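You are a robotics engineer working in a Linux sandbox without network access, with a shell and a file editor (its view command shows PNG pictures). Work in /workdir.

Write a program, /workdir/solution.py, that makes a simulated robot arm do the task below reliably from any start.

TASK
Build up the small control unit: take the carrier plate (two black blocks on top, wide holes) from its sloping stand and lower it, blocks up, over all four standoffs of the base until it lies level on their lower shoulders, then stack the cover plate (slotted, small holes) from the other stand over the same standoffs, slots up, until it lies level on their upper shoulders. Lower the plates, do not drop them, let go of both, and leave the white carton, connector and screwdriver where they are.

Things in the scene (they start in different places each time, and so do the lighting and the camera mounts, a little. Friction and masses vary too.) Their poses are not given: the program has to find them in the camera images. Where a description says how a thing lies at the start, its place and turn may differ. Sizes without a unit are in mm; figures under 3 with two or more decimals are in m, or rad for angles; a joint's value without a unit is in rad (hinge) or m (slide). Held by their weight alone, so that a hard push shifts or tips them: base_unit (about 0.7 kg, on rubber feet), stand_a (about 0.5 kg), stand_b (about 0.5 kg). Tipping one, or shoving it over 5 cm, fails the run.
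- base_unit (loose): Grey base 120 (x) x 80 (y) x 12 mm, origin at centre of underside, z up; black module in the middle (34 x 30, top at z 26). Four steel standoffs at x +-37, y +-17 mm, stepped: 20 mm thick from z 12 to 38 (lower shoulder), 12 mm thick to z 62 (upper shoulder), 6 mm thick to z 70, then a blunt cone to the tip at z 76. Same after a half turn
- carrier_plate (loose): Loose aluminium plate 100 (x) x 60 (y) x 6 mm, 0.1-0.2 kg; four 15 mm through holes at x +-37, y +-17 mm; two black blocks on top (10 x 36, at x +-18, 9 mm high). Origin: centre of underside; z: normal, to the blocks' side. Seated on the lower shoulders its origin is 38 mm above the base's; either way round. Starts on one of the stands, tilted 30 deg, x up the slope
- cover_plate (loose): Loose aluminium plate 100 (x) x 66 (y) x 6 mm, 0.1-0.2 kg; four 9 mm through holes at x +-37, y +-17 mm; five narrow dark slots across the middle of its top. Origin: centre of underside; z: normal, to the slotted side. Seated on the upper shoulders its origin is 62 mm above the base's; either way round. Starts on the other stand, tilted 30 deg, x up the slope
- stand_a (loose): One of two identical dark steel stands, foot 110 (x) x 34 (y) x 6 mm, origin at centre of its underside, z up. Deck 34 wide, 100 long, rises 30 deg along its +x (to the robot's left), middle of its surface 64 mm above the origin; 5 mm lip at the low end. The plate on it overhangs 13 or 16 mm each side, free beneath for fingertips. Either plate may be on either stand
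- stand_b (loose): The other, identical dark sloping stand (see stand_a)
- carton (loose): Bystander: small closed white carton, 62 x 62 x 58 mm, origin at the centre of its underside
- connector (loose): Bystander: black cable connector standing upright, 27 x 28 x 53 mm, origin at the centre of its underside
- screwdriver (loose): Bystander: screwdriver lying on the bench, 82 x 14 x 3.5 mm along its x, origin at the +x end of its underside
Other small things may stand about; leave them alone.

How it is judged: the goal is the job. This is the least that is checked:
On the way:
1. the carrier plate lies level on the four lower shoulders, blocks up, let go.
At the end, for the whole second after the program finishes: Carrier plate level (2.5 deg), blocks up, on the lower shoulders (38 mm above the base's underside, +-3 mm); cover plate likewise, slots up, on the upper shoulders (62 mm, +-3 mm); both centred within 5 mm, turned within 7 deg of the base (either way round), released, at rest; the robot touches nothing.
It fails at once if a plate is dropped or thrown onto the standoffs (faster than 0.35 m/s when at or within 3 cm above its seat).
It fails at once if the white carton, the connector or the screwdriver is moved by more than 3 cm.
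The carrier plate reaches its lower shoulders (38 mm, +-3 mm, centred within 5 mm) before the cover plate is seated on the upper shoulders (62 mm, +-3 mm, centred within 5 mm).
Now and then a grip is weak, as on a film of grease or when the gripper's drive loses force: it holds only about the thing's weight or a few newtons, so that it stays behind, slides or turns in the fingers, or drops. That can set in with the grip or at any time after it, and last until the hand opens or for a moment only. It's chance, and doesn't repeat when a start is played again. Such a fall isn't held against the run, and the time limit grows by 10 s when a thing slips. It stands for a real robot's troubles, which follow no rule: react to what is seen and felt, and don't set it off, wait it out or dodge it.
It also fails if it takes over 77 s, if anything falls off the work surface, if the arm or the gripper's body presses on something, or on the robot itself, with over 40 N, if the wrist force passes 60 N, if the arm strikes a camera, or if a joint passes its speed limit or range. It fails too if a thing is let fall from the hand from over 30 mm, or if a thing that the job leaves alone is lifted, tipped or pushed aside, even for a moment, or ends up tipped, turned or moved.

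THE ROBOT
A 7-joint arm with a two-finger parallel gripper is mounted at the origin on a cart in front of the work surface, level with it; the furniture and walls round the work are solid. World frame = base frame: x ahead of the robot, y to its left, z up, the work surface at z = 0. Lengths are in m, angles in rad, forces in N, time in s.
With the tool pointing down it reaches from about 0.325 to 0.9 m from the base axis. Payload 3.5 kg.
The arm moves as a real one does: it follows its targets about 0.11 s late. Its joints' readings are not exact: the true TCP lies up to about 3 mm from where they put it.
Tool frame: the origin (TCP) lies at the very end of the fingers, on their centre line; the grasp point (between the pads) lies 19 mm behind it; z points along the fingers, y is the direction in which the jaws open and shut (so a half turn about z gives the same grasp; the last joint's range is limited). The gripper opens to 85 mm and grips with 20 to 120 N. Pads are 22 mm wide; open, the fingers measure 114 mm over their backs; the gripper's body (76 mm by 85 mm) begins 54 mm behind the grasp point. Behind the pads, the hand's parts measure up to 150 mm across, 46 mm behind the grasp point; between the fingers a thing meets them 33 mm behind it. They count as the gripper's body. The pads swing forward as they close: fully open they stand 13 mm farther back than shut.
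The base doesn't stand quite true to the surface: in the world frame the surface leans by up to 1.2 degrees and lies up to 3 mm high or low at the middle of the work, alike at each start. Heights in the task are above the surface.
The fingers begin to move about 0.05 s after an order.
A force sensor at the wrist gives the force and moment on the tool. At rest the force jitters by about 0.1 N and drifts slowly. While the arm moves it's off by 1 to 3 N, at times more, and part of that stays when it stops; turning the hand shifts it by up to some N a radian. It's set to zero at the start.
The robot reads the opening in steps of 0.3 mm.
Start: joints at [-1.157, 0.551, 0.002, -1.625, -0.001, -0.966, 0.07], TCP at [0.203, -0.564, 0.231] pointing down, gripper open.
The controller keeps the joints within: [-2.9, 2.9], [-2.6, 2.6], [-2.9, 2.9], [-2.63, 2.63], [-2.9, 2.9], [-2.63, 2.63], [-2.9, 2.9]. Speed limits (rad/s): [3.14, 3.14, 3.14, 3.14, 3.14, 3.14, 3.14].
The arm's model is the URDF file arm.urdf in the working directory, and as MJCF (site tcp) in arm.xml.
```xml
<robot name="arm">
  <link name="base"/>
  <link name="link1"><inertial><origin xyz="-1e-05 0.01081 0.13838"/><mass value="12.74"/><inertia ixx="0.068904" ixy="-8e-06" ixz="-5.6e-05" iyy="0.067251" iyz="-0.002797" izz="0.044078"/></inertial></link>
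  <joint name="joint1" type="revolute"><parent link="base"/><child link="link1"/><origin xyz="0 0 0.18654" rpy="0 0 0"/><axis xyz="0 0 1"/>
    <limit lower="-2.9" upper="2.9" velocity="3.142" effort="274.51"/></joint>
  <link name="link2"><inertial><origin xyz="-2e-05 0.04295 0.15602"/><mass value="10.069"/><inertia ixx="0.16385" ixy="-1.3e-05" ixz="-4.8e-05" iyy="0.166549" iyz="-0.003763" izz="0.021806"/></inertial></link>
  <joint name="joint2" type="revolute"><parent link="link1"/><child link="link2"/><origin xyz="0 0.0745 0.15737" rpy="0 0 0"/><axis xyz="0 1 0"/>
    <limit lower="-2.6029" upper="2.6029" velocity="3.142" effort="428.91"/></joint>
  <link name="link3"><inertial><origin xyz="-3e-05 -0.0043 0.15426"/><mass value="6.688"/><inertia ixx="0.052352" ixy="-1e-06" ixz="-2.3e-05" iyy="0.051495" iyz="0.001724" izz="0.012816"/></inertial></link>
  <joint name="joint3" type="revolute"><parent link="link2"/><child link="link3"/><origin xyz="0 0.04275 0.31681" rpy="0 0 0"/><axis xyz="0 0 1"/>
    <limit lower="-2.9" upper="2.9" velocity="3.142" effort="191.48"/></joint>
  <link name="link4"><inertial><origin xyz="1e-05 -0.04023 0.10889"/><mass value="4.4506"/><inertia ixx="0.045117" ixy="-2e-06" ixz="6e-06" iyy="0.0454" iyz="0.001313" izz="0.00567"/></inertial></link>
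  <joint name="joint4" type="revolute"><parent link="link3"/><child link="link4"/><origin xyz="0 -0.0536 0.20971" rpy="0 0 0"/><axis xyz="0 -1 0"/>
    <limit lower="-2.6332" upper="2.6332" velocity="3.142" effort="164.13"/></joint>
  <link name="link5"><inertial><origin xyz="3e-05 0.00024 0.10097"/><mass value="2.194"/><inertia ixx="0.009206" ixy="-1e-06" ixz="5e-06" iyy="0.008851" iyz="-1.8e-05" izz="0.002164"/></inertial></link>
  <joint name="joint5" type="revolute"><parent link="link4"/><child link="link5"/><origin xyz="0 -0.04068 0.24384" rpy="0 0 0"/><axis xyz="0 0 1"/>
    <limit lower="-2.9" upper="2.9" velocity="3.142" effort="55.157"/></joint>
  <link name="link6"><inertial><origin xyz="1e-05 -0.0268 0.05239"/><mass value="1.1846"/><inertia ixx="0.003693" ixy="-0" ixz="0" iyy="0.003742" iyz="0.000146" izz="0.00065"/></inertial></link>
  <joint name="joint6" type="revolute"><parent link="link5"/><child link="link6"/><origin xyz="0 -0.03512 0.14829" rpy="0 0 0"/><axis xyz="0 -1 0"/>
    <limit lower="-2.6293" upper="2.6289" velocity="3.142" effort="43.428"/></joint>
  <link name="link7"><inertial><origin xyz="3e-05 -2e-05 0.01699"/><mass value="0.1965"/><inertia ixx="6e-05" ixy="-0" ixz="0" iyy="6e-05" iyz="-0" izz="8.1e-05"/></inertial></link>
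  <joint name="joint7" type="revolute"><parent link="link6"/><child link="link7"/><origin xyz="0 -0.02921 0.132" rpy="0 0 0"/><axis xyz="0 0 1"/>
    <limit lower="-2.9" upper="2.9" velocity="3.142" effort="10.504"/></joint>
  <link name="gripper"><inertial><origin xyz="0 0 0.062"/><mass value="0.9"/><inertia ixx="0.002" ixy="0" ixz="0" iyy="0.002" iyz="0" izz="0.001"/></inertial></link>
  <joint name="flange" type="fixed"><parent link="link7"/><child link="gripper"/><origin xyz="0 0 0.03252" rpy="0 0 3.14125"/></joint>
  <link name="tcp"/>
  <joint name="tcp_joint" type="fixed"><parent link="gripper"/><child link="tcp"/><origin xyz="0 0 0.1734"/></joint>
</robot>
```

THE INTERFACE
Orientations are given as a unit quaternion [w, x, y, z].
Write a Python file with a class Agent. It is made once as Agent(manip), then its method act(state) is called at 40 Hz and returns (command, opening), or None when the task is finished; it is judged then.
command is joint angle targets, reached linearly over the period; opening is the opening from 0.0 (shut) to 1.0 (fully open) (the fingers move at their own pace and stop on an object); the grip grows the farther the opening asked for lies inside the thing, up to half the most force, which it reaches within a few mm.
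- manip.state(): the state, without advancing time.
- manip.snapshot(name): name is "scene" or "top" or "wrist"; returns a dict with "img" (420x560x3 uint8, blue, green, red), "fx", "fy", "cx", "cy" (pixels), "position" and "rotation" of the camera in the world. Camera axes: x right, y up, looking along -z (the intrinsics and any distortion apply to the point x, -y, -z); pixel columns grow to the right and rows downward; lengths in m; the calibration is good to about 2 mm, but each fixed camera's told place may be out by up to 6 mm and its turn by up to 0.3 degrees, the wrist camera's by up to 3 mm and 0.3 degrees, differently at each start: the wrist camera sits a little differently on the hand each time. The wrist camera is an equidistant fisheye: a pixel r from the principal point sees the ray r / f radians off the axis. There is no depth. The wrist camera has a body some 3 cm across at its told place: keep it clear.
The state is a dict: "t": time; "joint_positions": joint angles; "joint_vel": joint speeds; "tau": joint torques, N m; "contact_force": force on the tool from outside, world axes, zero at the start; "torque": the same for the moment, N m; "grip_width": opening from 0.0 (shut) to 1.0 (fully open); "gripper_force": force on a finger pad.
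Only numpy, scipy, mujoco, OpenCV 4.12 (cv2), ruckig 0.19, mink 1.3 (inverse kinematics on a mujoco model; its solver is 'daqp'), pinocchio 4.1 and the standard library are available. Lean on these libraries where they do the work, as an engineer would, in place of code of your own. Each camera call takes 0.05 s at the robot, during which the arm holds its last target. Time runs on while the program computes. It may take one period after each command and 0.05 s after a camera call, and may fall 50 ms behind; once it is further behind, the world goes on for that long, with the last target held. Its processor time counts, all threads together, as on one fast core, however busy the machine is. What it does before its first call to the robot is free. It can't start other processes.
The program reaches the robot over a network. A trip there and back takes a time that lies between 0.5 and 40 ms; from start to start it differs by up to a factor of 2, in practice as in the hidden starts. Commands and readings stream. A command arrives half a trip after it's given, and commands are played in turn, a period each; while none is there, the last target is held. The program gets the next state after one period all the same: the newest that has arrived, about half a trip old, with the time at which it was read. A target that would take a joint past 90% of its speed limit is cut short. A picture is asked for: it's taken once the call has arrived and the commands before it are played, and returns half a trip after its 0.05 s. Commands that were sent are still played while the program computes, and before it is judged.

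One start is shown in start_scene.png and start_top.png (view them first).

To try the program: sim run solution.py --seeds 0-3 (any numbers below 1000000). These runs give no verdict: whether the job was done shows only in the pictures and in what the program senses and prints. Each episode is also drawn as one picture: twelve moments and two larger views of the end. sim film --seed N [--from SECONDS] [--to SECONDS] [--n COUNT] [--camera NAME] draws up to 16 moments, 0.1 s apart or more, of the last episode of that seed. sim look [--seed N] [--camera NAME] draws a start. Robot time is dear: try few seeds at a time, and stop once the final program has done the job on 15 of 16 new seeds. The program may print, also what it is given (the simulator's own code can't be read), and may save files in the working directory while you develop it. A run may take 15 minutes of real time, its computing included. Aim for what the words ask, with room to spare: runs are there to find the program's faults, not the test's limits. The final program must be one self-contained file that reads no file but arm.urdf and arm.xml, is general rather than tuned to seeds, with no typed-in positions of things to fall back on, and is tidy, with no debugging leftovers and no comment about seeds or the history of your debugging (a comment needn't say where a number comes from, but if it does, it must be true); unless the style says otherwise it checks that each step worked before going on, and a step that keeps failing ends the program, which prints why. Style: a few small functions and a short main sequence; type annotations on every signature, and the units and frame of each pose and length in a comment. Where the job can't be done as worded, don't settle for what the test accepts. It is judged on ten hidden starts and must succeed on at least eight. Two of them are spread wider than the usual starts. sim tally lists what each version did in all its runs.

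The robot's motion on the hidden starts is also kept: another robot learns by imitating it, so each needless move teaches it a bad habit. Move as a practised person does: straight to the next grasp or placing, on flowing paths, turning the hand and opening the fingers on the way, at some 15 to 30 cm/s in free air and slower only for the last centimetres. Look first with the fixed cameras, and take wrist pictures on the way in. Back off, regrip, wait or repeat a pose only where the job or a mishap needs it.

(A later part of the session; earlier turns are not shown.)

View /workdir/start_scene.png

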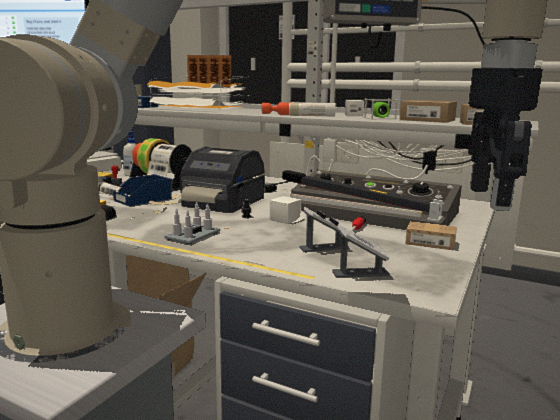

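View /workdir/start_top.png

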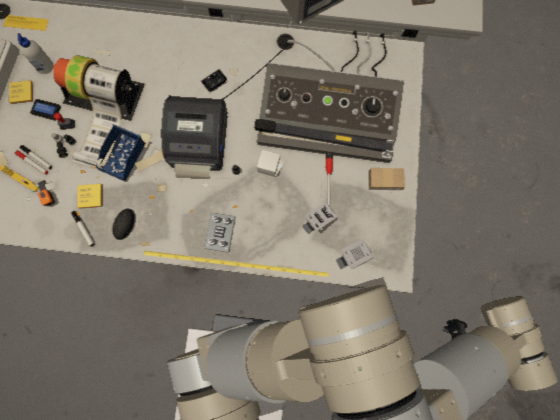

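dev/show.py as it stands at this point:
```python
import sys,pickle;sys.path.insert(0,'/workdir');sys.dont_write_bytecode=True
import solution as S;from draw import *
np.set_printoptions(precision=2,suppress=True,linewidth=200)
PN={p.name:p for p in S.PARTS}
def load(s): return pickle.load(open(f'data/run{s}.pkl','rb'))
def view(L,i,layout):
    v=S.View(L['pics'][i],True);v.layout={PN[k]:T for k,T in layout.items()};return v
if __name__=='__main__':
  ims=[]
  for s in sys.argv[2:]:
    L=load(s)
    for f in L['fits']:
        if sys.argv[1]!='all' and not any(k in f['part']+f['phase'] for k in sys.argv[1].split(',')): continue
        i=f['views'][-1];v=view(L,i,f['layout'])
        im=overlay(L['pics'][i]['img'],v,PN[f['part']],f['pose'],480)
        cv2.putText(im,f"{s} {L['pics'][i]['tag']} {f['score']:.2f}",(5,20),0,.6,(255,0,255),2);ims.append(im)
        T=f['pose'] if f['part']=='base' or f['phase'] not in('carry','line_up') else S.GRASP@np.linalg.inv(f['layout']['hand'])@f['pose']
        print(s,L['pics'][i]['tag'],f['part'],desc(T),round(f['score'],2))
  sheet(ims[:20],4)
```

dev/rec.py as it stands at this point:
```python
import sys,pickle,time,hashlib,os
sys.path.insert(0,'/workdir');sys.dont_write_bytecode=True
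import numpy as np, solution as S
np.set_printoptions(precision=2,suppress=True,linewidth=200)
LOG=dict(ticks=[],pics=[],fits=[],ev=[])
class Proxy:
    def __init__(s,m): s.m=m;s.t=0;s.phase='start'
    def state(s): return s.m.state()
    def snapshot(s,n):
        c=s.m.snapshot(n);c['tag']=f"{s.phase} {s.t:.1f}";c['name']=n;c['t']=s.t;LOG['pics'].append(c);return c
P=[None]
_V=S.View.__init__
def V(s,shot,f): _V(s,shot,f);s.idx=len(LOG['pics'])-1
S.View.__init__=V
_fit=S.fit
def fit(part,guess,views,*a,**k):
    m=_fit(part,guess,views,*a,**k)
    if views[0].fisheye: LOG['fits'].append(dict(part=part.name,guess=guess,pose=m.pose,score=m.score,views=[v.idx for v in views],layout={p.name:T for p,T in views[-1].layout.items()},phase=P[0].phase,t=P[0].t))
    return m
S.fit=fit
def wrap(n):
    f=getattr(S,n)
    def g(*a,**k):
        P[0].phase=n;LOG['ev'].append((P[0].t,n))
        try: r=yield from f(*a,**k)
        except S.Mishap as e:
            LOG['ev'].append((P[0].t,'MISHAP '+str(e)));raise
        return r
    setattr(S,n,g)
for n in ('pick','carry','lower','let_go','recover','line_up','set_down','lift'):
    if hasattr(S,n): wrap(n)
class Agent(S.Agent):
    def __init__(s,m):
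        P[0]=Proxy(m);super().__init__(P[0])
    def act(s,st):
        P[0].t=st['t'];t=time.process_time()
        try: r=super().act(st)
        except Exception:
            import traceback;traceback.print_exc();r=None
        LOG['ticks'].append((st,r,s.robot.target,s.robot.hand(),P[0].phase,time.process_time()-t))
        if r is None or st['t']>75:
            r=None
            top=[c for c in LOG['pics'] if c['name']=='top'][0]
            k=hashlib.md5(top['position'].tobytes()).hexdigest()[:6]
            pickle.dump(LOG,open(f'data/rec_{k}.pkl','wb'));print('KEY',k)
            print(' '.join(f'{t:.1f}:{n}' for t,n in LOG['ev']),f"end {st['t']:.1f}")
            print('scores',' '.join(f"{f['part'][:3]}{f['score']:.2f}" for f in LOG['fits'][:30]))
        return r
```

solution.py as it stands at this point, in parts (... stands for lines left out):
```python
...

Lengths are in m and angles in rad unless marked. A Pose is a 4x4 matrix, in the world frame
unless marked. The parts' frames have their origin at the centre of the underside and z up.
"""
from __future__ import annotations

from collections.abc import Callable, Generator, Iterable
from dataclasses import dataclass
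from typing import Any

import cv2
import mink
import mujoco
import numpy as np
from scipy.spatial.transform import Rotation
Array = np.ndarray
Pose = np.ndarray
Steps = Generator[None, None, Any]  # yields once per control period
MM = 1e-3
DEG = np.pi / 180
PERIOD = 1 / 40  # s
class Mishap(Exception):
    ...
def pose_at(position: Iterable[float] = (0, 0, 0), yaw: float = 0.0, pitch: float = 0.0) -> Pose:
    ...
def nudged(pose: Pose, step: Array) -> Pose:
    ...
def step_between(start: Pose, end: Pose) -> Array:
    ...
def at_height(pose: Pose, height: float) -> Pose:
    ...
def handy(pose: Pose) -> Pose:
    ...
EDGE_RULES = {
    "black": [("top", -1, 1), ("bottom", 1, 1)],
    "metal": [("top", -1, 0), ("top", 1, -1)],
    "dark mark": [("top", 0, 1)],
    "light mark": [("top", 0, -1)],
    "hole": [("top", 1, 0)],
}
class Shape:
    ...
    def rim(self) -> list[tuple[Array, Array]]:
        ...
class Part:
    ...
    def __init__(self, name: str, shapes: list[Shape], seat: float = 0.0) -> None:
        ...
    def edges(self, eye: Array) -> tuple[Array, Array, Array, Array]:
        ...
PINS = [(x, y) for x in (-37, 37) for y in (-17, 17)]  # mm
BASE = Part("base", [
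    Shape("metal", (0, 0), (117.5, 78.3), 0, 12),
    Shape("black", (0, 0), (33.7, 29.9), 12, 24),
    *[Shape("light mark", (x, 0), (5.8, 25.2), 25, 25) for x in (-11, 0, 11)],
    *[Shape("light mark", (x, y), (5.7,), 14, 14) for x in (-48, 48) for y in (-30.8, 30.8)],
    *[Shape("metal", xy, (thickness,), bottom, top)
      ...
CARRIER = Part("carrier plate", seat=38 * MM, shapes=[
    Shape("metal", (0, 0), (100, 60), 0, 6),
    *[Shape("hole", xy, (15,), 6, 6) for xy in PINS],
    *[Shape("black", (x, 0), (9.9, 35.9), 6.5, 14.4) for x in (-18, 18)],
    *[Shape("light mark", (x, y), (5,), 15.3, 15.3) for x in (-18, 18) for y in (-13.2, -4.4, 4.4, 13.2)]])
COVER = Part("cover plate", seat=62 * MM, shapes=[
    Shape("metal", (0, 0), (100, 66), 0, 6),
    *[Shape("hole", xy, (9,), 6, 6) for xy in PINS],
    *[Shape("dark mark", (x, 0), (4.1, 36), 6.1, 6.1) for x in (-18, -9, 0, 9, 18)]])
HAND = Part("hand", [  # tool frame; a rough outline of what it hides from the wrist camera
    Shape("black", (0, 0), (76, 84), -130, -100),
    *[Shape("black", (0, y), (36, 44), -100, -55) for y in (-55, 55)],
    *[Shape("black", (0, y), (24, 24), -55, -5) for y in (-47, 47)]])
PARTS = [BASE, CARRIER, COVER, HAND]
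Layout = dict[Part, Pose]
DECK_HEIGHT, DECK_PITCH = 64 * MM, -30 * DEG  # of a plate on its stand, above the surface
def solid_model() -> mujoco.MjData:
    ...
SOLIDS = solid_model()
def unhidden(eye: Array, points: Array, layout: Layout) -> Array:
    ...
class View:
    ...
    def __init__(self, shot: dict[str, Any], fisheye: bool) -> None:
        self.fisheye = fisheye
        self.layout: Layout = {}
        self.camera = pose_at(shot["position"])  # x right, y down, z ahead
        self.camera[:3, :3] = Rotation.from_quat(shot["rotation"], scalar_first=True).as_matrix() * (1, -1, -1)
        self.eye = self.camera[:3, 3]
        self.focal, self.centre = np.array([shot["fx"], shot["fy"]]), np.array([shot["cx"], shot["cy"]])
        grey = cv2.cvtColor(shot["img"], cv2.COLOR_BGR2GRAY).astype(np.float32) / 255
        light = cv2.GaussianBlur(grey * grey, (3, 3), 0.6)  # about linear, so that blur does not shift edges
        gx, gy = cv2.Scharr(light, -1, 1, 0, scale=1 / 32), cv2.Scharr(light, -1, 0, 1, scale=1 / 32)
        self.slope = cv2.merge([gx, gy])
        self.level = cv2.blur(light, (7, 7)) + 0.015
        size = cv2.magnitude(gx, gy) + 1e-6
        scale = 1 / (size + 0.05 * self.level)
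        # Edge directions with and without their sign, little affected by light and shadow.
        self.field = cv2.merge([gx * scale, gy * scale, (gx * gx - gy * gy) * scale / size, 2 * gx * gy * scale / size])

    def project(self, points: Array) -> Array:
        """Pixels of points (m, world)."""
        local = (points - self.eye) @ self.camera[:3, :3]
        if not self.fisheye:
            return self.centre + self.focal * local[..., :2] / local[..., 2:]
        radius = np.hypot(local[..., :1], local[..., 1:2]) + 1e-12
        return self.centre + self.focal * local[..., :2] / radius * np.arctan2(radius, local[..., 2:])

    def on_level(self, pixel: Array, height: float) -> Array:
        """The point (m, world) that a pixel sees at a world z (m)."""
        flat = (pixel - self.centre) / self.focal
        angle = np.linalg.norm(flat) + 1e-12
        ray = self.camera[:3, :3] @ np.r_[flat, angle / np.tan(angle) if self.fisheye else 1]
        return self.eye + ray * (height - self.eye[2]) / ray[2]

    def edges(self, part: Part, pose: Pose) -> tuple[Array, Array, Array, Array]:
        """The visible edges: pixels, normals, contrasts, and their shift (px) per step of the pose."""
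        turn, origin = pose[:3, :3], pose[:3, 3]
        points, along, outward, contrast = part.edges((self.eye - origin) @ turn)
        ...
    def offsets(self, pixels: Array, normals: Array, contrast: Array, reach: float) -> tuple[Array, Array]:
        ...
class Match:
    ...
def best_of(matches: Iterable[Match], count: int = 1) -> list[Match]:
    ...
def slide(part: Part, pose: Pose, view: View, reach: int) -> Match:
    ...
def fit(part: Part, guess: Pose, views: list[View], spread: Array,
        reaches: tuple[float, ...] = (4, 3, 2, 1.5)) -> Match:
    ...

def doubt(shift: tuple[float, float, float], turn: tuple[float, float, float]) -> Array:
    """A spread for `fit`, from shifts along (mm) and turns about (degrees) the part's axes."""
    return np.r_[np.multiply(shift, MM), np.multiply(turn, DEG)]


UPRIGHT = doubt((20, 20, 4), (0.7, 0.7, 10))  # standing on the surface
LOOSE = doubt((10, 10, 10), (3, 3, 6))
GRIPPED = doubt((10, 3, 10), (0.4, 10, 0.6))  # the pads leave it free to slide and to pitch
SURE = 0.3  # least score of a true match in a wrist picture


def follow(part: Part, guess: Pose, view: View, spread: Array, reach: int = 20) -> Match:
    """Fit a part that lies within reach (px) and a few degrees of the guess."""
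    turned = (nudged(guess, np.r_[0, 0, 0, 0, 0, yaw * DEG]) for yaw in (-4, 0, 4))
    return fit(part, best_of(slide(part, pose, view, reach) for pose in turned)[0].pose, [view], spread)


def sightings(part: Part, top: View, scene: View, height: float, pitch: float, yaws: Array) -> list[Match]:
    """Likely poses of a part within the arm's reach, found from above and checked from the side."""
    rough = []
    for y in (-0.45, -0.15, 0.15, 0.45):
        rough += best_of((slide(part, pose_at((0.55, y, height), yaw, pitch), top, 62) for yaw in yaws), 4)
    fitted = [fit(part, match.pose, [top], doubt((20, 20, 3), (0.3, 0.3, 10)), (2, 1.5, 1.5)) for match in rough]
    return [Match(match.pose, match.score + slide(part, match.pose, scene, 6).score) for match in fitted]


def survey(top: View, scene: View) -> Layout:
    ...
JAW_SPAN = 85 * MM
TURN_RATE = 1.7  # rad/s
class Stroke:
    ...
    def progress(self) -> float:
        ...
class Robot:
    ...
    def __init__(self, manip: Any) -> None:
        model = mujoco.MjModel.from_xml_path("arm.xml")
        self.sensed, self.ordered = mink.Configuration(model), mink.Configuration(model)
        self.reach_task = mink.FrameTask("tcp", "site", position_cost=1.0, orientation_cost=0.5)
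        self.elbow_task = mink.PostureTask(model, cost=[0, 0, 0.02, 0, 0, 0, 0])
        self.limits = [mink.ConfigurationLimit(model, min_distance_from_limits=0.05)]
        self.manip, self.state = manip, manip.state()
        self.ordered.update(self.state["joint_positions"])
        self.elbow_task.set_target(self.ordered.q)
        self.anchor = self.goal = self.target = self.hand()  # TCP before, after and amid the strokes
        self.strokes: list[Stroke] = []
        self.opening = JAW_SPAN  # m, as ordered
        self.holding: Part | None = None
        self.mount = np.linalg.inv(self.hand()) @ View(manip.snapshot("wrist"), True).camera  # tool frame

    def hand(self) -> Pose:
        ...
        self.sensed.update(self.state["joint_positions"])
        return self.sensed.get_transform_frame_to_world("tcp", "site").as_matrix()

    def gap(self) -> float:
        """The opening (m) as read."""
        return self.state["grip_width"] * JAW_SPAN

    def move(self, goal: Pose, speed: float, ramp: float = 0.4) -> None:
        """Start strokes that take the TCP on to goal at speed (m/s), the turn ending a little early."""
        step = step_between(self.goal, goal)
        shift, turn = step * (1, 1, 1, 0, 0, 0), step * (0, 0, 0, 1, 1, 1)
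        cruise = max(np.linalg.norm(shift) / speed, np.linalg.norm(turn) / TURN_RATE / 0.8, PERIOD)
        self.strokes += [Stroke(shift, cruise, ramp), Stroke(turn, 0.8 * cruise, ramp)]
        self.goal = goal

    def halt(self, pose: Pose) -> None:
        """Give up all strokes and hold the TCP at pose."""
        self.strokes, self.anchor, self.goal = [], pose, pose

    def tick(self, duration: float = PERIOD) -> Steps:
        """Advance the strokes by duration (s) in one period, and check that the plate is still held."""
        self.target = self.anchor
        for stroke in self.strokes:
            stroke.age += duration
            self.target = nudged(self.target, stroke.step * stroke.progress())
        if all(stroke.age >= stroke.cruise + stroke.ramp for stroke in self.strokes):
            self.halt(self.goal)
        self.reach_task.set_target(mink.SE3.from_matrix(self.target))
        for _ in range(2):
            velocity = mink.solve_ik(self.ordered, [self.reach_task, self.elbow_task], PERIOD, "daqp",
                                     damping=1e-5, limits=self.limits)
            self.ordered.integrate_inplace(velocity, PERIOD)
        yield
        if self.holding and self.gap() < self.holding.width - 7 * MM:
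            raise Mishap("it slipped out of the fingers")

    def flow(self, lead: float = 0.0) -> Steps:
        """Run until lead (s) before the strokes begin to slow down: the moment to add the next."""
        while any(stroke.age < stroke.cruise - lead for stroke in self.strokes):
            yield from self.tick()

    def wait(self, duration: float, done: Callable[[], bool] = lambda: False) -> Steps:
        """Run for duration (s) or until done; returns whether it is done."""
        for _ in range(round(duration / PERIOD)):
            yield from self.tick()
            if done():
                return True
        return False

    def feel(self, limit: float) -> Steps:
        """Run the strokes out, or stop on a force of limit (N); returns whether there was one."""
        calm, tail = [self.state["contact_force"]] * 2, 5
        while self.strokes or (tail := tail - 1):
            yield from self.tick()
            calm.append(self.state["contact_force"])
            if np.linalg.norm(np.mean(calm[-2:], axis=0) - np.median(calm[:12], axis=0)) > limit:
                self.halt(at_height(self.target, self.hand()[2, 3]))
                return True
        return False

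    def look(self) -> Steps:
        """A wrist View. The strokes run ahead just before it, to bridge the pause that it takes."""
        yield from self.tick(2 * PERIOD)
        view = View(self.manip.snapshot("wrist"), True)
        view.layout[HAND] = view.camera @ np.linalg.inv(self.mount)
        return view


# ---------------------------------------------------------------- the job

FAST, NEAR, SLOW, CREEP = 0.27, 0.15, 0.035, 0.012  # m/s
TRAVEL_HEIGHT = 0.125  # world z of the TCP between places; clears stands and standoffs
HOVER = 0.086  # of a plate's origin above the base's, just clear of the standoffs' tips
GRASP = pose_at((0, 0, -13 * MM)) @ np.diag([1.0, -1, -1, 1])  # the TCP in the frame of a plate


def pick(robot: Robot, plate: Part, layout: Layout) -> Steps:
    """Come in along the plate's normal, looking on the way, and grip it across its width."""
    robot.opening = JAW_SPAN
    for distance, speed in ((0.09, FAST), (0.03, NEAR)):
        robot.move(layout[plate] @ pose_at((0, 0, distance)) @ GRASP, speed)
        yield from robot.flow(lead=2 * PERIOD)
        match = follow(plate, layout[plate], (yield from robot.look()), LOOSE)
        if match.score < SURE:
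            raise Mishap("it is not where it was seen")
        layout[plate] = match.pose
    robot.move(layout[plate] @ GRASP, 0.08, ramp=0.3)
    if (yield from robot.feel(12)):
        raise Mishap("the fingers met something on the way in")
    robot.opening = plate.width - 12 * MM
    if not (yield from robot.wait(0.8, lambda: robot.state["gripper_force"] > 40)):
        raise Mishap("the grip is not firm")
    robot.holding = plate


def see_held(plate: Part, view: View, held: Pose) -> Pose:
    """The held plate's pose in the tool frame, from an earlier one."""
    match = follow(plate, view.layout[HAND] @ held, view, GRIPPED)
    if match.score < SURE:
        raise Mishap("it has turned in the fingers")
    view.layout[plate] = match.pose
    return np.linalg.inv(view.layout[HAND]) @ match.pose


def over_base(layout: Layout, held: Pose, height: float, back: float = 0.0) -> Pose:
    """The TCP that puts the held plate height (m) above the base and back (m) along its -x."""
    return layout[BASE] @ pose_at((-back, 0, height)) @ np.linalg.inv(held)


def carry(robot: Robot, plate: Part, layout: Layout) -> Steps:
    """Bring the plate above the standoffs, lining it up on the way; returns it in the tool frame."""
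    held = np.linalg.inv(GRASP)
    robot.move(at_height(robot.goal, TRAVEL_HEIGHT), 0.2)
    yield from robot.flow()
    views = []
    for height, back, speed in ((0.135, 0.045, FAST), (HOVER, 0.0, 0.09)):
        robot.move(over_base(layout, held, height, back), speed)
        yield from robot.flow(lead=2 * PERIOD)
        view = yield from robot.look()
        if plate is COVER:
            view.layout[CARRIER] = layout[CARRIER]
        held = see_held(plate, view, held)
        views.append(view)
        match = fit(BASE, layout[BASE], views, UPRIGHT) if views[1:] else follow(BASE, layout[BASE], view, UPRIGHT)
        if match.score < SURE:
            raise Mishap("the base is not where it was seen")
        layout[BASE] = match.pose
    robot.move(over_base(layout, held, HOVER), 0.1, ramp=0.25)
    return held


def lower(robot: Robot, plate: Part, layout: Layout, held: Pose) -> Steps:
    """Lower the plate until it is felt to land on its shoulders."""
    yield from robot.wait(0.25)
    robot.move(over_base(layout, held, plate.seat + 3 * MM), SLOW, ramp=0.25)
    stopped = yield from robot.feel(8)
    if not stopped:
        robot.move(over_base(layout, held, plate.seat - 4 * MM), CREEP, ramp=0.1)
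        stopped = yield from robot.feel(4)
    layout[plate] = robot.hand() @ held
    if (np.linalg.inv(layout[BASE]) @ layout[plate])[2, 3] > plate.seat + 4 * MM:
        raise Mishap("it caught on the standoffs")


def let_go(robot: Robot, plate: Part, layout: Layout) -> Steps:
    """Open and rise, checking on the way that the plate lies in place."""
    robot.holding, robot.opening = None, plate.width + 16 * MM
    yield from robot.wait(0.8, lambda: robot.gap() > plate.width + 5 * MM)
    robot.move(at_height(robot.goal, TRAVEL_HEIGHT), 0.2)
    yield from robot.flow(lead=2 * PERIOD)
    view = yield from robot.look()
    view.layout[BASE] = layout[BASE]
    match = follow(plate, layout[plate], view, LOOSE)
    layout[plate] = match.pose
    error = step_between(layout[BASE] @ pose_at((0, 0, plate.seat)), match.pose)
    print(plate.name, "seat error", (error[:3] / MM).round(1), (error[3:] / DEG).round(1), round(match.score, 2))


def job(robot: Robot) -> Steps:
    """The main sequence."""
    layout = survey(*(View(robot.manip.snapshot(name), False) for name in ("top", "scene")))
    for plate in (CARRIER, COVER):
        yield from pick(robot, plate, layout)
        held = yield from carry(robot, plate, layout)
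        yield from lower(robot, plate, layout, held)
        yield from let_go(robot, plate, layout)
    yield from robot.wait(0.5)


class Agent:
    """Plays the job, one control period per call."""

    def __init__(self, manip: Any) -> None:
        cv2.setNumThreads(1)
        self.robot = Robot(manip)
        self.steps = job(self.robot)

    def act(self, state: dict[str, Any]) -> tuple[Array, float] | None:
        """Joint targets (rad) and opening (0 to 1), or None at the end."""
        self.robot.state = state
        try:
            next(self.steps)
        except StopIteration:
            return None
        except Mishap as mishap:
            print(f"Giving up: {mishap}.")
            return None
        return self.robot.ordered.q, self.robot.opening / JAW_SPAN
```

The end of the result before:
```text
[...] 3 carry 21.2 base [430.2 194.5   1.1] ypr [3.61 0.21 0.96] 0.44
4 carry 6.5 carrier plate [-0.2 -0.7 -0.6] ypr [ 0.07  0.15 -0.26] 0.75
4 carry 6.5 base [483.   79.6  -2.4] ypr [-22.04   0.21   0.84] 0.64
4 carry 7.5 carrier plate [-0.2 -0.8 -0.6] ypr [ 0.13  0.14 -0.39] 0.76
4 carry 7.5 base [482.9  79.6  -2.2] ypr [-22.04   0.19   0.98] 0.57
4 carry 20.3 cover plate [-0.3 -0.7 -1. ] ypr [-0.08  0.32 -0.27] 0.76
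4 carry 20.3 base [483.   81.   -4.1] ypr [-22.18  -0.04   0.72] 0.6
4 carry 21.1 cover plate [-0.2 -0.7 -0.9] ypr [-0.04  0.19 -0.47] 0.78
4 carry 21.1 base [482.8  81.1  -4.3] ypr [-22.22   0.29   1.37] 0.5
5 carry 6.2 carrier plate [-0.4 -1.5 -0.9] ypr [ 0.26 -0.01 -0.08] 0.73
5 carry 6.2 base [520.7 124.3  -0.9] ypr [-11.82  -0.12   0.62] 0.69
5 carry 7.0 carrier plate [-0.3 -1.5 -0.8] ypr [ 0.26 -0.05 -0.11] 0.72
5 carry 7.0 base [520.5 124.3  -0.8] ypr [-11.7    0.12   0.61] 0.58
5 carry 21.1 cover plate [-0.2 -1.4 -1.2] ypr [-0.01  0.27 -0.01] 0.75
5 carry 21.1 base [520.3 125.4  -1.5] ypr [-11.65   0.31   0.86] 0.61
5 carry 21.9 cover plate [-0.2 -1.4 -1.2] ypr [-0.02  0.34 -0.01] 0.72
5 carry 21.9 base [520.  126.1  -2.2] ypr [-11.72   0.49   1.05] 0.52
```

```bash
cd /workdir; cat > dev/plot.py <<'E'
from show import *
ims=[]
for s in sys.argv[1:]:
    L=load(s);T=L['ticks'];t=np.array([x[0]['t'] for x in T]);P=np.array([x[3][:3,3] for x in T]);F=np.array([x[0]['contact_force'] for x in T])
    im=np.full((640,1900,3),255,np.uint8);k=1860/max(20,t[-1])
    def pl(y,y0,sc,c,tt=t): cv2.polylines(im,[np.c_[20+tt*k,y0-y*sc].astype(np.int32)],False,c,1,cv2.LINE_AA)
    for x in range(int(t[-1])+1): cv2.line(im,(int(20+x*k),0),(int(20+x*k),640),(225,225,225));cv2.putText(im,str(x),(int(20+x*k),635),0,.4,(0,0,0))
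    for y in (0,.1,.2,.3): pl(t*0+y,330,900,(200,200,200))
    for y in (-5,0,5): pl(t*0+y,520,10,(200,200,200))
    dt=np.diff(t);ok=dt>1e-3;v=np.linalg.norm(np.diff(P,axis=0),axis=1)[ok]/dt[ok];pl(v,330,900,(0,0,0),t[1:][ok]);pl(P[:,2],330,900,(200,100,0))
    for i,c in enumerate(((0,0,255),(0,160,0),(255,0,0))): pl(F[:,i],520,10,c)
    pl(np.array([x[0]['gripper_force'] for x in T]),430,1,(200,0,200));pl(np.array([x[0]['grip_width']*85 for x in T]),430,1,(0,150,200))
    for c in L['pics']: cv2.circle(im,(int(20+c['t']*k),340),4,(0,0,255),-1)
    for j,(tt,n) in enumerate(L['ev']): cv2.putText(im,n,(int(20+tt*k),15+14*(j%3)),0,.5,(0,0,0))
    ims.append(im);print(s,'compute',[(round(x[0]['t'],1),round(x[5],3)) for x in T if x[5]>.02],'median',np.median([x[5] for x in T]).round(4),'gaps',dt[dt>.045])
sheet(ims,1)
E
python dev/plot.py 1 5
```

View /workdir/dev/a.png

```text
1 compute [(0.1, 1.085), (2.8, 0.02), (3.2, 0.024), (6.7, 0.042), (7.1, 0.033), (10.4, 0.029), (11.7, 0.029), (12.1, 0.025), (14.9, 0.048), (15.3, 0.033), (17.8, 0.026)] median 0.0 gaps [1.18 0.09 0.09 0.09 0.09 0.09 0.09 0.09 0.09 0.09 0.09]
5 compute [(0.1, 1.08), (3.5, 0.02), (6.2, 0.053), (7.0, 0.04), (15.5, 0.025), (17.4, 0.028), (17.9, 0.027), (21.1, 0.046), (21.9, 0.039), (29.7, 0.026)] median 0.0 gaps [1.23 0.09 0.1  0.09 0.09 0.1  0.09 0.09 0.1  0.09 0.09]
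```

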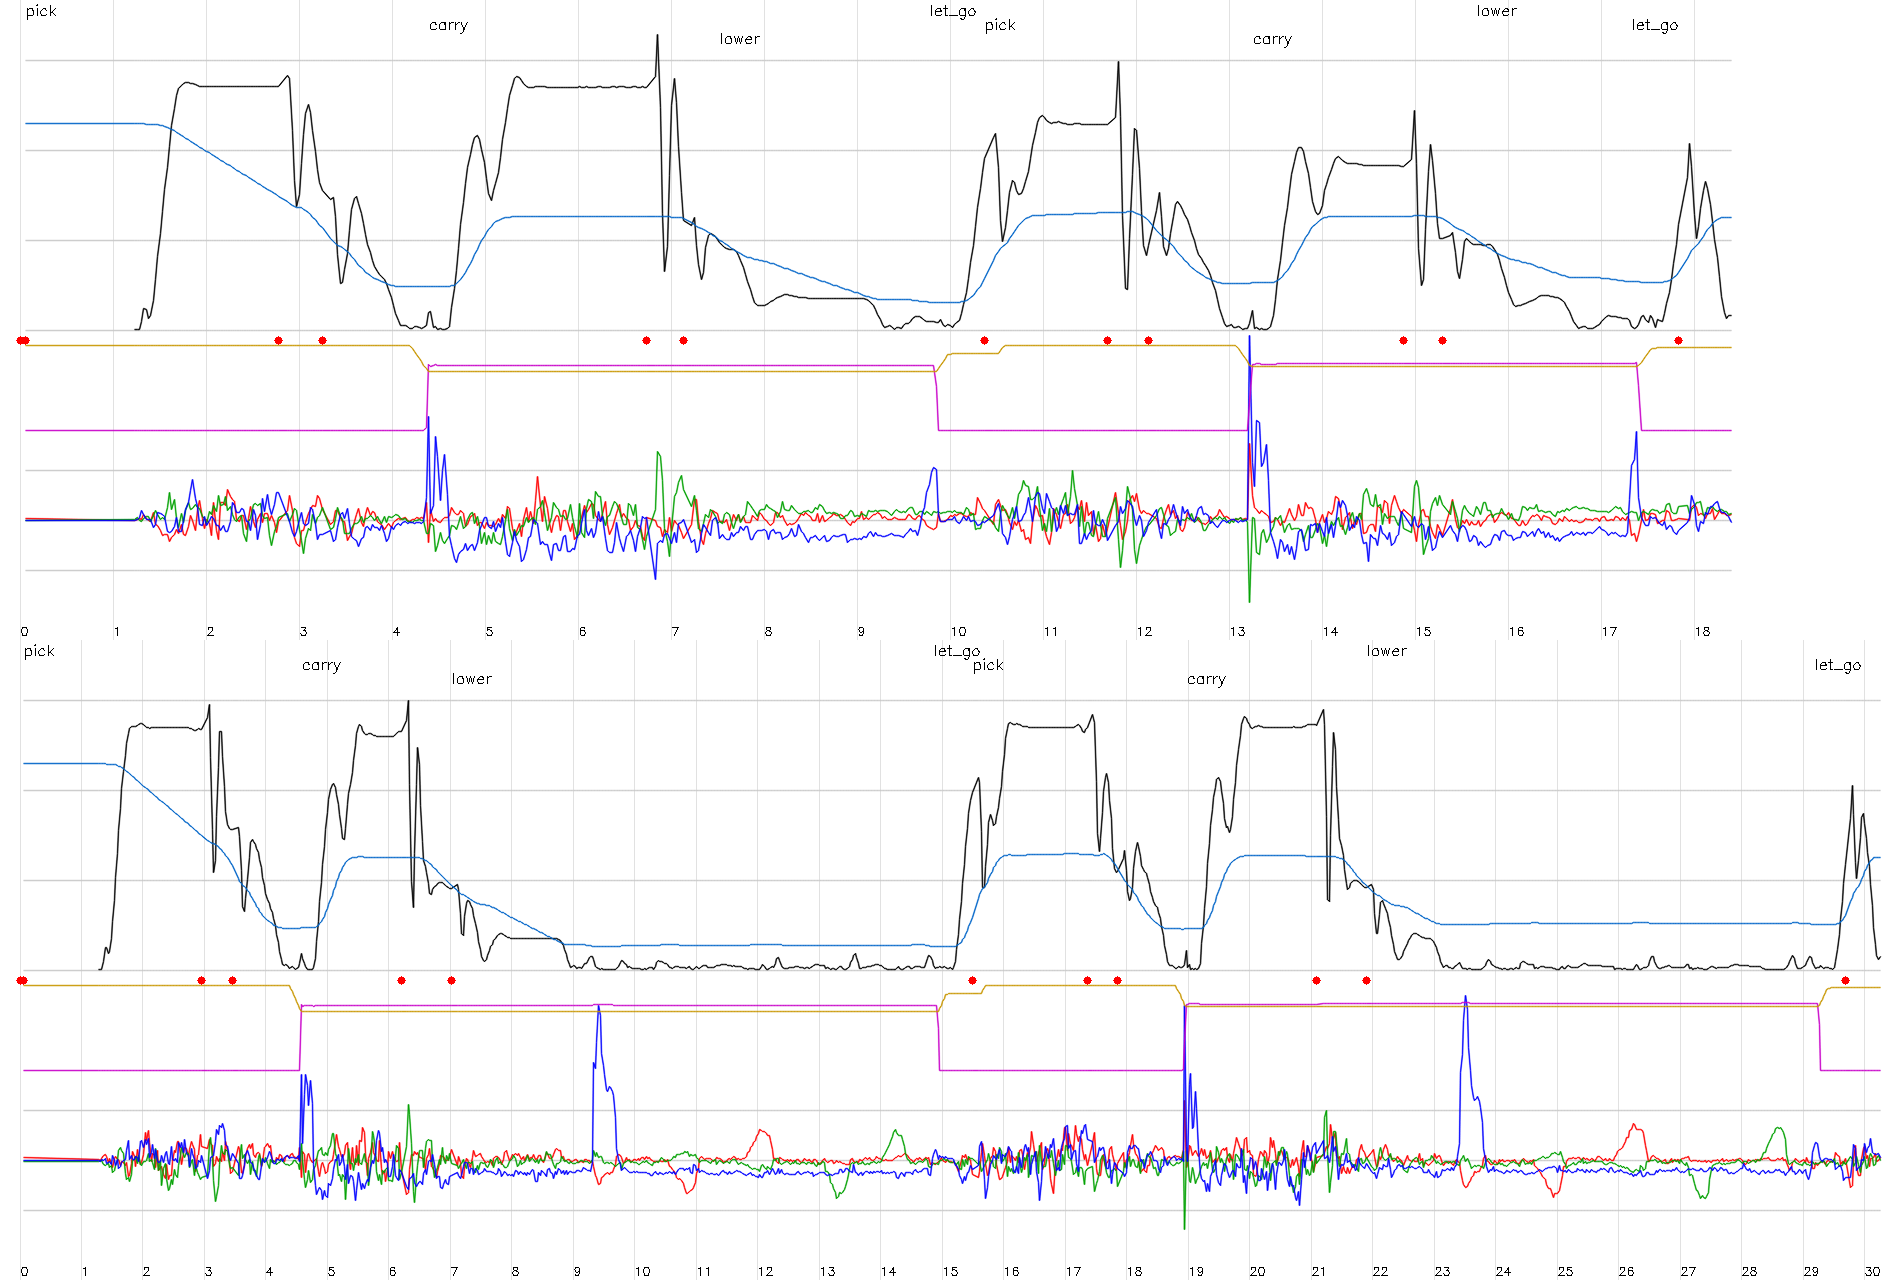

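```bash
cd /workdir; python - <<'E'
s=open('solution.py').read()
def R(a,b):
    global s
    assert a in s,a
    s=s.replace(a,b)
R("from typing import Any","from itertools import combinations\nfrom typing import Any")
R('''        light = cv2.GaussianBlur(grey * grey, (3, 3), 0.6)  # about linear, so that blur does not shift edges
''','''        self.light = light = cv2.GaussianBlur(grey * grey, (3, 3), 0.6)  # about linear: blur shifts no edge
''')
R('''    def on_level(self, pixel: Array, height: float) -> Array:
        """The point (m, world) that a pixel sees at a world z (m)."""
        flat = (pixel - self.centre) / self.focal
        angle = np.linalg.norm(flat) + 1e-12
        ray = self.camera[:3, :3] @ np.r_[flat, angle / np.tan(angle) if self.fisheye else 1]
''','''    def ray(self, pixel: Array) -> Array:
        """The direction in which a pixel looks, in the camera's frame, with z = 1."""
        flat = (pixel - self.centre) / self.focal
        angle = np.linalg.norm(flat) + 1e-12
        return np.r_[flat * np.tan(angle) / angle if self.fisheye else flat, 1]

    def on_level(self, pixel: Array, height: float) -> Array:
        """The point (m, world) that a pixel sees at a world z (m)."""
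        ray = self.camera[:3, :3] @ self.ray(pixel)
''')
R('''def sightings(''','''def dark_bars(view: View, darkness: float) -> list[Array]:
    """The two ends (px) of each oblong patch that has under darkness times the light around it."""
    around = cv2.morphologyEx(view.light, cv2.MORPH_CLOSE, np.ones((41, 41)))
    bars = []
    for outline in cv2.findContours(np.uint8(view.light < darkness * around), cv2.RETR_LIST, cv2.CHAIN_APPROX_SIMPLE)[0]:
        centre, (length, width), angle = cv2.minAreaRect(outline)
        if length < width:
            length, width, angle = width, length, angle + 90
        if max(20, 1.5 * width) < length < 130:
            bars.append(centre + np.outer((-0.5, 0.5), (np.cos(angle * DEG), np.sin(angle * DEG))) * (length + 1))
    return bars


def bar_poses(plate: Part, view: View, first: Array, second: Array) -> list[Pose]:
    """The plate's poses if two bars (px) are its blocks or outer slots, whose ends form a square."""
    along, other = first[1] - first[0], second[1] - second[0]
    if along @ other < 0:
        second, other = second[::-1], -other
    apart = np.linalg.det([second[0] - first[0], along]) / (along @ along)
    if np.linalg.norm(along - other) > 0.3 * np.linalg.norm(along) or not 0.4 < abs(apart) < 2:
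        return []
    bar = next(s for s in plate.shapes if s.tone in ("black", "dark mark"))
    square = MM * np.array([(x * np.sign(apart), y, (bar.bottom + bar.top) / 2) for x in (18, -18) for y in (-18, 18)])
    seen = np.array([view.ray(pixel)[:2] for pixel in (*first, *second)])
    _, turns, shifts, _ = cv2.solvePnPGeneric(square, seen, np.eye(3), None, flags=cv2.SOLVEPNP_IPPE)
    poses = [view.camera @ nudged(np.eye(4), np.r_[shift, turn].ravel()) for turn, shift in zip(turns, shifts)]
    return [pose for pose in poses if np.isfinite(pose).all() and -0.03 < pose[2, 3] and pose[2, 2] > 0]


def search(plate: Part, view: View) -> Match:
    """Find a plate, top side up, wherever and however tilted it lies in a wrist picture."""
    matches = [Match(pose, 0.0) for darkness in (0.12, 0.25, 0.45)
               for pair in combinations(dark_bars(view, darkness), 2) for pose in bar_poses(plate, view, *pair)]
    for count in (60, 10, 3):
        matches = [fit(plate, match.pose, [view], ANYHOW, (6, 4, 3, 2, 1.5)) for match in best_of(matches, count)]
    return best_of([*matches, Match(np.eye(4), 0.0)])[0]


def sightings(''')
R('''SURE = 0.3  # least score of a true match in a wrist picture
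''','''ANYHOW = doubt((20, 20, 20), (20, 20, 10))
LEAST_SCORE = {BASE: 0.3, CARRIER: 0.52, COVER: 0.55}  # of a true match in a wrist picture
''')
i=s.index('    def move(self'); j=s.index('class Agent')
s=s[:i]+'''    def move(self, goal: Pose, speed: float, ramp: float = 0.4) -> None:
        """Queue strokes on to goal at speed (m/s): they set in as the earlier ones slow down."""
        step = step_between(self.goal, goal)
        shift, turn = step * (1, 1, 1, 0, 0, 0), step * (0, 0, 0, 1, 1, 1)
        cruise = max(np.linalg.norm(shift) / speed, np.linalg.norm(turn) / TURN_RATE / 0.8, PERIOD)
        age = min([0.0] + [stroke.age - stroke.cruise for stroke in self.strokes])
        self.strokes += [Stroke(shift, cruise, ramp, age), Stroke(turn, 0.8 * cruise, ramp, age)]
        self.goal = goal

    def amend(self, goal: Pose) -> None:
        """Bend the motion under way so that it ends at goal."""
        step = step_between(self.goal, goal)
        cruise = max(np.linalg.norm(step[:3]) / 0.08, np.linalg.norm(step[3:]) / 0.5, 0.1)
        self.strokes.append(Stroke(step, cruise, 0.2))
        self.goal = goal

    def halt(self, pose: Pose) -> None:
        """Give up all strokes and hold the TCP at pose."""
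        self.strokes, self.anchor, self.goal = [], pose, pose

    def tick(self) -> Steps:
        """Play the strokes for one period, and check that the plate is still held."""
        self.target = self.anchor
        for stroke in self.strokes:
            stroke.age += PERIOD
            self.target = nudged(self.target, stroke.step * stroke.progress())
        if all(stroke.age >= stroke.cruise + stroke.ramp for stroke in self.strokes):
            self.halt(self.goal)
        self.reach_task.set_target(mink.SE3.from_matrix(self.target))
        for _ in range(2):
            velocity = mink.solve_ik(self.ordered, [self.reach_task, self.elbow_task], PERIOD, "daqp",
                                     damping=1e-5, limits=self.limits)
            self.ordered.integrate_inplace(velocity, PERIOD)
        yield
        if self.holding and self.gap() < self.holding.width - 7 * MM:
            self.holding = None
            raise Mishap("it slipped out of the fingers")

    def run(self, left: float = 0.0) -> Steps:
        """Play the strokes until their path has only left (m) to go."""
        while sum(np.linalg.norm(s.step[:3]) * (1 - s.progress()) for s in self.strokes) > left:
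            yield from self.tick()

    def wait(self, duration: float, done: Callable[[], bool] = lambda: False) -> Steps:
        """Play for duration (s) or until done; returns whether it is done."""
        for _ in range(round(duration / PERIOD)):
            yield from self.tick()
            if done():
                return True
        return False

    def feel(self, limit: float) -> Steps:
        """Play the strokes out, or stop on a force of limit (N); returns whether there was one."""
        forces, lag = [self.state["contact_force"]] * 2, 4  # periods by which the arm trails
        while self.strokes or (lag := lag - 1):
            yield from self.tick()
            forces.append(self.state["contact_force"])
            if np.linalg.norm(np.mean(forces[-2:], axis=0) - np.median(forces, axis=0)) > limit:
                self.halt(self.hand())
                return True
        return False

    def look(self, layout: Layout) -> View:
        """A wrist picture, in which the hand and the things in layout stand in the way."""
        view = View(self.manip.snapshot("wrist"), True)
        view.layout = {**layout, HAND: view.camera @ np.linalg.inv(self.mount)}
        return view


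# ---------------------------------------------------------------- the job

FAST, LIFT, NEAR, SLOW, CREEP = 0.27, 0.2, 0.11, 0.035, 0.012  # m/s
TRAVEL_HEIGHT = 0.13  # world z of the TCP between places; clears stands and standoffs
HOVER = 0.086  # of a plate's origin above the base's, just clear of the standoffs' tips
GRASP = pose_at((0, 0, -13 * MM)) @ np.diag([1.0, -1, -1, 1])  # the TCP in the frame of a plate
AIMS = [(0, 0), (0, 0), (0, 2), (0, -2), (2, 0), (-2, 0)]  # mm in the base's frame, try by try
ATTEMPTS = 5


def rise(robot: Robot) -> None:
    """Queue a straight lift to the travel height."""
    robot.move(at_height(robot.goal, max(robot.goal[2, 3], TRAVEL_HEIGHT)), LIFT)


def locate(plate: Part, guess: Pose, view: View, spread: Array) -> Pose:
    """The plate's pose in a wrist picture: near the guess, or else anywhere."""
    match = follow(plate, guess, view, spread)
    if match.score < LEAST_SCORE[plate] + 0.1:
        match = best_of([match, search(plate, view)])[0]
    if match.score < LEAST_SCORE[plate]:
        raise Mishap("the wrist camera does not show it")
    return match.pose if match.pose[:3, 0] @ guess[:3, 0] > 0 else match.pose @ pose_at(yaw=np.pi)


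def pick(robot: Robot, plate: Part, layout: Layout, astray: bool) -> Steps:
    """Come in along the plate's normal, looking on the way, and grip it across its width."""
    robot.opening = plate.width + 18 * MM
    grasp = layout[plate] @ GRASP
    lead_in = max(0.1, (TRAVEL_HEIGHT - grasp[2, 3]) / layout[plate][2, 2])
    robot.move(grasp @ pose_at((0, 0, -lead_in)), FAST)
    robot.move(grasp @ pose_at((0, 0, -0.025)), NEAR)
    yield from robot.run(left=0.06)
    seen = locate(plate, layout[plate], robot.look({}), LOOSE)
    if np.linalg.norm(seen[:3, 3] - layout[plate][:3, 3]) > 0.03 or seen[:3, 2] @ layout[plate][:3, 2] < 0.98:
        raise Mishap("it is not where it was seen")
    layout[plate] = seen
    robot.amend(seen @ GRASP @ pose_at((0, 0, -0.025)))
    robot.move(seen @ GRASP, 0.02 if astray else 0.07, ramp=0.3)
    yield from robot.run(left=0.03)
    if (yield from robot.feel(6 if astray else 12)):
        if (np.linalg.inv(seen) @ robot.goal)[2, 3] > -2 * MM:
            raise Mishap("the fingers met something on the way in")
        robot.move(robot.goal @ pose_at((0, 0, -5.5 * MM)), SLOW, ramp=0.1)  # the pads swing forward as they close
        yield from robot.run()
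    robot.opening = plate.width - 12 * MM
    if not (yield from robot.wait(0.8, lambda: robot.state["gripper_force"] > 40)):
        raise Mishap("the grip is not firm")
    robot.holding, robot.held = plate, np.linalg.inv(robot.hand()) @ seen


def over_base(robot: Robot, layout: Layout, position: Iterable[float]) -> Pose:
    """The TCP that holds the plate level at a position (m) in the base's frame."""
    return layout[BASE] @ pose_at(position) @ np.linalg.inv(robot.held)


def line_up(robot: Robot, plate: Part, layout: Layout, aim: Array) -> Steps:
    """Carry the plate to just above the standoffs, measuring it and the base on the way in."""
    side = np.clip((np.linalg.inv(layout[BASE]) @ robot.goal)[1, 3], -0.045, 0.045)
    rise(robot)
    robot.move(over_base(robot, layout, (-0.045, side, 0.14)), FAST)
    robot.move(over_base(robot, layout, (*aim, HOVER)), NEAR)
    below = {CARRIER: layout[CARRIER]} if plate is COVER else {}
    spread, views = STEADY if below else UPRIGHT, []
    for left in (0.07, 0.02):
        yield from robot.run(left)
        view = robot.look(below)
        view.layout[plate] = locate(plate, view.layout[HAND] @ robot.held, view, GRIPPED)
        robot.held = np.linalg.inv(view.layout[HAND]) @ view.layout[plate]
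        slid = step_between(np.eye(4), GRASP @ robot.held)
        if np.any(np.abs(slid) > doubt((12, 12, 12), (15, 15, 15))):
            raise Mishap("it has shifted too far in the fingers")
        views.append(view)
        match = fit(BASE, layout[BASE], views, spread) if views[1:] else follow(BASE, layout[BASE], view, spread)
        if match.score < LEAST_SCORE[BASE]:
            raise Mishap("the base is not where it was seen")
        layout[BASE] = match.pose
        robot.amend(over_base(robot, layout, (*aim, HOVER)))


def lower(robot: Robot, plate: Part, layout: Layout, aim: Array) -> Steps:
    """Lower the plate until it is felt to land; returns whether that was on its shoulders."""
    yield from robot.run(left=0.004)
    robot.move(over_base(robot, layout, (*aim, plate.seat + 4 * MM)), SLOW, ramp=0.25)
    robot.move(over_base(robot, layout, (*aim, plate.seat - 5 * MM)), CREEP, ramp=0.25)
    yield from robot.feel(5)
    return (np.linalg.inv(layout[BASE]) @ robot.hand() @ robot.held)[2, 3] < plate.seat + 5 * MM


def in_place(plate: Part, layout: Layout) -> bool:
    """Whether the plate was last seen level and centred on its shoulders."""
    local = np.linalg.inv(layout[BASE] @ pose_at((0, 0, plate.seat))) @ layout[plate]
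    return bool(np.all(np.abs(local[:3, 3]) < 5 * MM) and local[2, 2] > np.cos(3 * DEG) and abs(local[1, 0]) < 7 * DEG)


def let_go(robot: Robot, plate: Part) -> Steps:
    """Open the fingers until they are clear of the plate."""
    robot.holding, robot.opening = None, plate.width + 18 * MM
    yield from robot.wait(0.8, lambda: robot.gap() > plate.width + 4 * MM)


def place(robot: Robot, plate: Part, layout: Layout) -> Steps:
    """Seat the held plate, let go and check; if it catches, lift it and aim afresh."""
    for aim in np.array(AIMS) * MM:
        yield from line_up(robot, plate, layout, aim)
        if (yield from lower(robot, plate, layout, aim)):
            break
        print(f"The {plate.name} caught on the standoffs.")
    else:
        raise Mishap("it keeps catching on the standoffs")
    yield from let_go(robot, plate)
    layout[plate] = locate(plate, robot.hand() @ robot.held, robot.look({BASE: layout[BASE]}), LOOSE)
    if not in_place(plate, layout):
        raise Mishap("it does not lie on its shoulders")
    layout[BASE] = at_height(layout[BASE], layout[plate][2, 3] - plate.seat)  # known best from this near
    rise(robot)


def put_back(robot: Robot, plate: Part, stand: Pose) -> Steps:
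    """Lay the held plate on its stand again, where it had the pose stand."""
    tcp = stand @ pose_at((-2 * MM, 0, 0)) @ np.linalg.inv(robot.held)  # clear of the lip
    rise(robot)
    robot.move(at_height(tcp, tcp[2, 3] + 0.08), FAST)
    robot.move(at_height(tcp, tcp[2, 3] + 0.012), NEAR)
    robot.move(at_height(tcp, tcp[2, 3] - 0.008), 0.02)
    yield from robot.run(left=0.018)
    yield from robot.feel(5)


def recover(robot: Robot, plate: Part, layout: Layout, stand: Pose) -> Steps:
    """Free the hand and find the plate again, looking first from where the hand is."""
    robot.halt(robot.target)
    if robot.holding:
        with suppress(Mishap):
            yield from put_back(robot, plate, stand)
        robot.halt(robot.target)
    yield from let_go(robot, plate)
    spot = robot.goal[:3, 3]
    bearing = np.arctan2(spot[1], spot[0])
    lookouts = [pose_at((*spot[:2], 0.19), bearing + yaw * DEG) @ pose_at((-0.06, 0, 0)) @ GRASP for yaw in (-40, 40, -120)]
    for lookout in (None, *lookouts):
        if lookout is not None:
            rise(robot)
            robot.move(lookout, FAST)
            yield from robot.run()
        yield from robot.wait(0.2)
        match = search(plate, robot.look({}))
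        if match.score > LEAST_SCORE[plate] + 0.05:
            layout[plate] = handy(match.pose)
            rise(robot)
            return
    raise Mishap(f"the {plate.name} cannot be found top side up")


def install(robot: Robot, plate: Part, layout: Layout) -> Steps:
    """Take one plate to its seat, starting again from wherever a mishap leaves it."""
    stand = None
    for attempt in range(ATTEMPTS):
        try:
            yield from pick(robot, plate, layout, astray=attempt > 0)
            stand = layout[plate] if stand is None else stand
            return (yield from place(robot, plate, layout))
        except Mishap as mishap:
            print(f"Trouble with the {plate.name}: {mishap}.")
        yield from recover(robot, plate, layout, stand)
        if in_place(plate, layout):
            return
    raise Mishap(f"the {plate.name} is not seated after {ATTEMPTS} attempts")


def job(robot: Robot) -> Steps:
    """The main sequence."""
    layout = survey(*(View(robot.manip.snapshot(name), False) for name in ("top", "scene")))
    yield from install(robot, CARRIER, layout)
    yield from install(robot, COVER, layout)
    yield from robot.run()


'''+s[j:]
R("from dataclasses","from contextlib import suppress\nfrom dataclasses")
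R('''        self.holding: Part | None = None
''','''        self.holding: Part | None = None
        self.held = np.eye(4)  # the held plate in the tool frame
''')
R('''LOOSE = doubt''','''STEADY = doubt((2, 2, 0.1), (0.15, 0.15, 1))  # the same, once its height and lean are known
LOOSE = doubt''')
open('solution.py','w').write(s)
s=open('dev/rec.py').read()
s=s.replace("'carry','lower','let_go','recover','line_up','set_down','lift'","'lower','let_go','recover','line_up','put_back'")
s=s.replace("if views[0].fisheye:","if views[0].fisheye and a[0] is not S.ANYHOW:")
s=s.replace("def wrap(n)","""_search=S.search
def search(part,view):
    m=_search(part,view);LOG['fits'].append(dict(part=part.name,guess=m.pose,pose=m.pose,score=m.score,views=[view.idx],layout={p.name:T for p,T in view.layout.items()},phase='search',t=P[0].t));return m
S.search=search
def wrap(n)""")
open('dev/rec.py','w').write(s)
E
cat > dev/ts.py <<'E'
from show import *
import time
for s in (2,3,4,5):
    L=load(s)
    for f in L['fits']:
        if f['part']=='base': continue
        v=view(L,f['views'][-1],{'hand':f['layout']['hand']});t=time.process_time();m=S.search(PN[f['part']],v);t=time.process_time()-t
        other=S.COVER if f['part'][1]=='a' else S.CARRIER;o=S.search(other,v)
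        print(s,f['phase'],f['part'],round(f['score'],2),round(m.score,2),(m.pose-f['pose'])[:3,3]*1e3,round(t,2),'| other',round(o.score,2),np.linalg.norm((o.pose-f['pose'])[:3,3]).round(3))
E
python dev/ts.py
```

```text
2 pick carrier plate 0.89 0.16 [-59.36 266.    24.08] 0.07 | other 0.15 0.252
2 pick carrier plate 0.87 0.87 [-0. -0.  0.] 0.13 | other 0.86 0.2
2 carry carrier plate 0.69 0.69 [-0.    0.01 -0.01] 0.12 | other 0.23 0.015
2 carry carrier plate 0.72 0.72 [ 0.    0.01 -0.01] 0.1 | other 0.19 0.011
2 let_go carrier plate 0.76 0.76 [ 0.01 -0.    0.01] 0.06 | other 0.32 0.015
2 pick cover plate 0.73 0.72 [ 0.01  0.01 -0.03] 0.16 | other 0.27 0.005
2 pick cover plate 0.75 0.32 [140.76 -24.1   66.39] 0.09 | other 0.32 0.17
2 carry cover plate 0.74 0.73 [ 0.03 -0.09  0.1 ] 0.2 | other 0.24 0.01
2 carry cover plate 0.78 0.77 [ 0.04 -0.07  0.1 ] 0.19 | other 0.22 0.004
2 let_go cover plate 0.83 0.83 [ 0.   -0.01  0.01] 0.12 | other 0.26 0.003
3 pick carrier plate 0.86 0.86 [ 0.01  0.07 -0.05] 0.09 | other 0.31 0.006
3 pick carrier plate 0.86 0.86 [ 0.   -0.01  0.01] 0.06 | other 0.37 0.014
3 carry carrier plate 0.72 0.71 [ 0.05 -0.09  0.06] 0.1 | other 0.81 0.22
3 carry carrier plate 0.73 0.73 [ 0.01 -0.06  0.02] 0.09 | other 0.17 0.006
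3 let_go carrier plate 0.74 0.72 [0.01 0.   0.01] 0.08 | other 0.15 0.01
3 pick cover plate 0.81 0.82 [-0.01  0.   -0.01] 0.24 | other 0.32 0.005
3 pick cover plate 0.78 0.0 [  73.87 -159.22  148.69] 0.02 | other 0.11 0.182
3 carry cover plate 0.73 0.73 [ 0.04 -0.02  0.06] 0.14 | other 0.22 0.002
3 carry cover plate 0.71 0.7 [ 0.04 -0.03  0.05] 0.25 | other 0.21 0.004
3 let_go cover plate 0.73 0.74 [-0.    0.01  0.  ] 0.17 | other 0.23 0.009
4 pick carrier plate 0.94 0.94 [ 0.05  0.14 -0.11] 0.09 | other 0.33 0.008
4 pick carrier plate 0.95 0.94 [ 0. -0.  0.] 0.16 | other 0.93 0.217
4 carry carrier plate 0.75 0.74 [-0.01 -0.1   0.05] 0.08 | other 0.16 0.009
4 carry carrier plate 0.76 0.76 [ 0.   -0.03  0.03] 0.08 | other 0.19 0.003
4 let_go carrier plate 0.89 0.87 [-0.  0. -0.] 0.06 | other 0.33 0.008
4 pick cover plate 0.88 0.88 [ 0.  0. -0.] 0.21 | other 0.34 0.004
4 pick cover plate 0.89 0.89 [-0.   -0.02  0.01] 0.13 | other 0.33 0.016
4 carry cover plate 0.76 0.74 [ 0.09 -0.18  0.23] 0.19 | other 0.4 0.203
4 carry cover plate 0.78 0.77 [ 0.05 -0.1   0.14] 0.17 | other 0.21 0.015
4 let_go cover plate 0.85 0.84 [-0. -0.  0.] 0.18 | other 0.29 0.006
5 pick carrier plate 0.78 0.78 [ 0.22  0.4  -0.27] 0.11 | other 0.31 0.024
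5 pick carrier plate 0.87 0.88 [-0.01 -0.02  0.01] 0.12 | other 0.52 0.147
5 carry carrier plate 0.73 0.73 [ 0.   -0.03  0.02] 0.07 | other 0.22 0.003
5 carry carrier plate 0.72 0.72 [ 0.   -0.01  0.01] 0.07 | other 0.21 0.002
5 let_go carrier plate 0.81 0.09 [ 67.87 -50.94 122.76] 0.07 | other 0.16 0.102
5 pick cover plate 0.85 0.85 [ 0.03 -0.01  0.05] 0.16 | other 0.35 0.006
5 pick cover plate 0.92 0.45 [-2.22 14.21  5.5 ] 0.08 | other 0.17 0.013
5 carry cover plate 0.75 0.75 [-0.02 -0.   -0.02] 0.18 | other 0.22 0.016
5 carry cover plate 0.72 0.72 [-0.01  0.   -0.01] 0.16 | other 0.21 0.004
5 let_go cover plate 0.84 0.84 [ 0.   -0.    0.01] 0.15 | other 0.22 0.055
```

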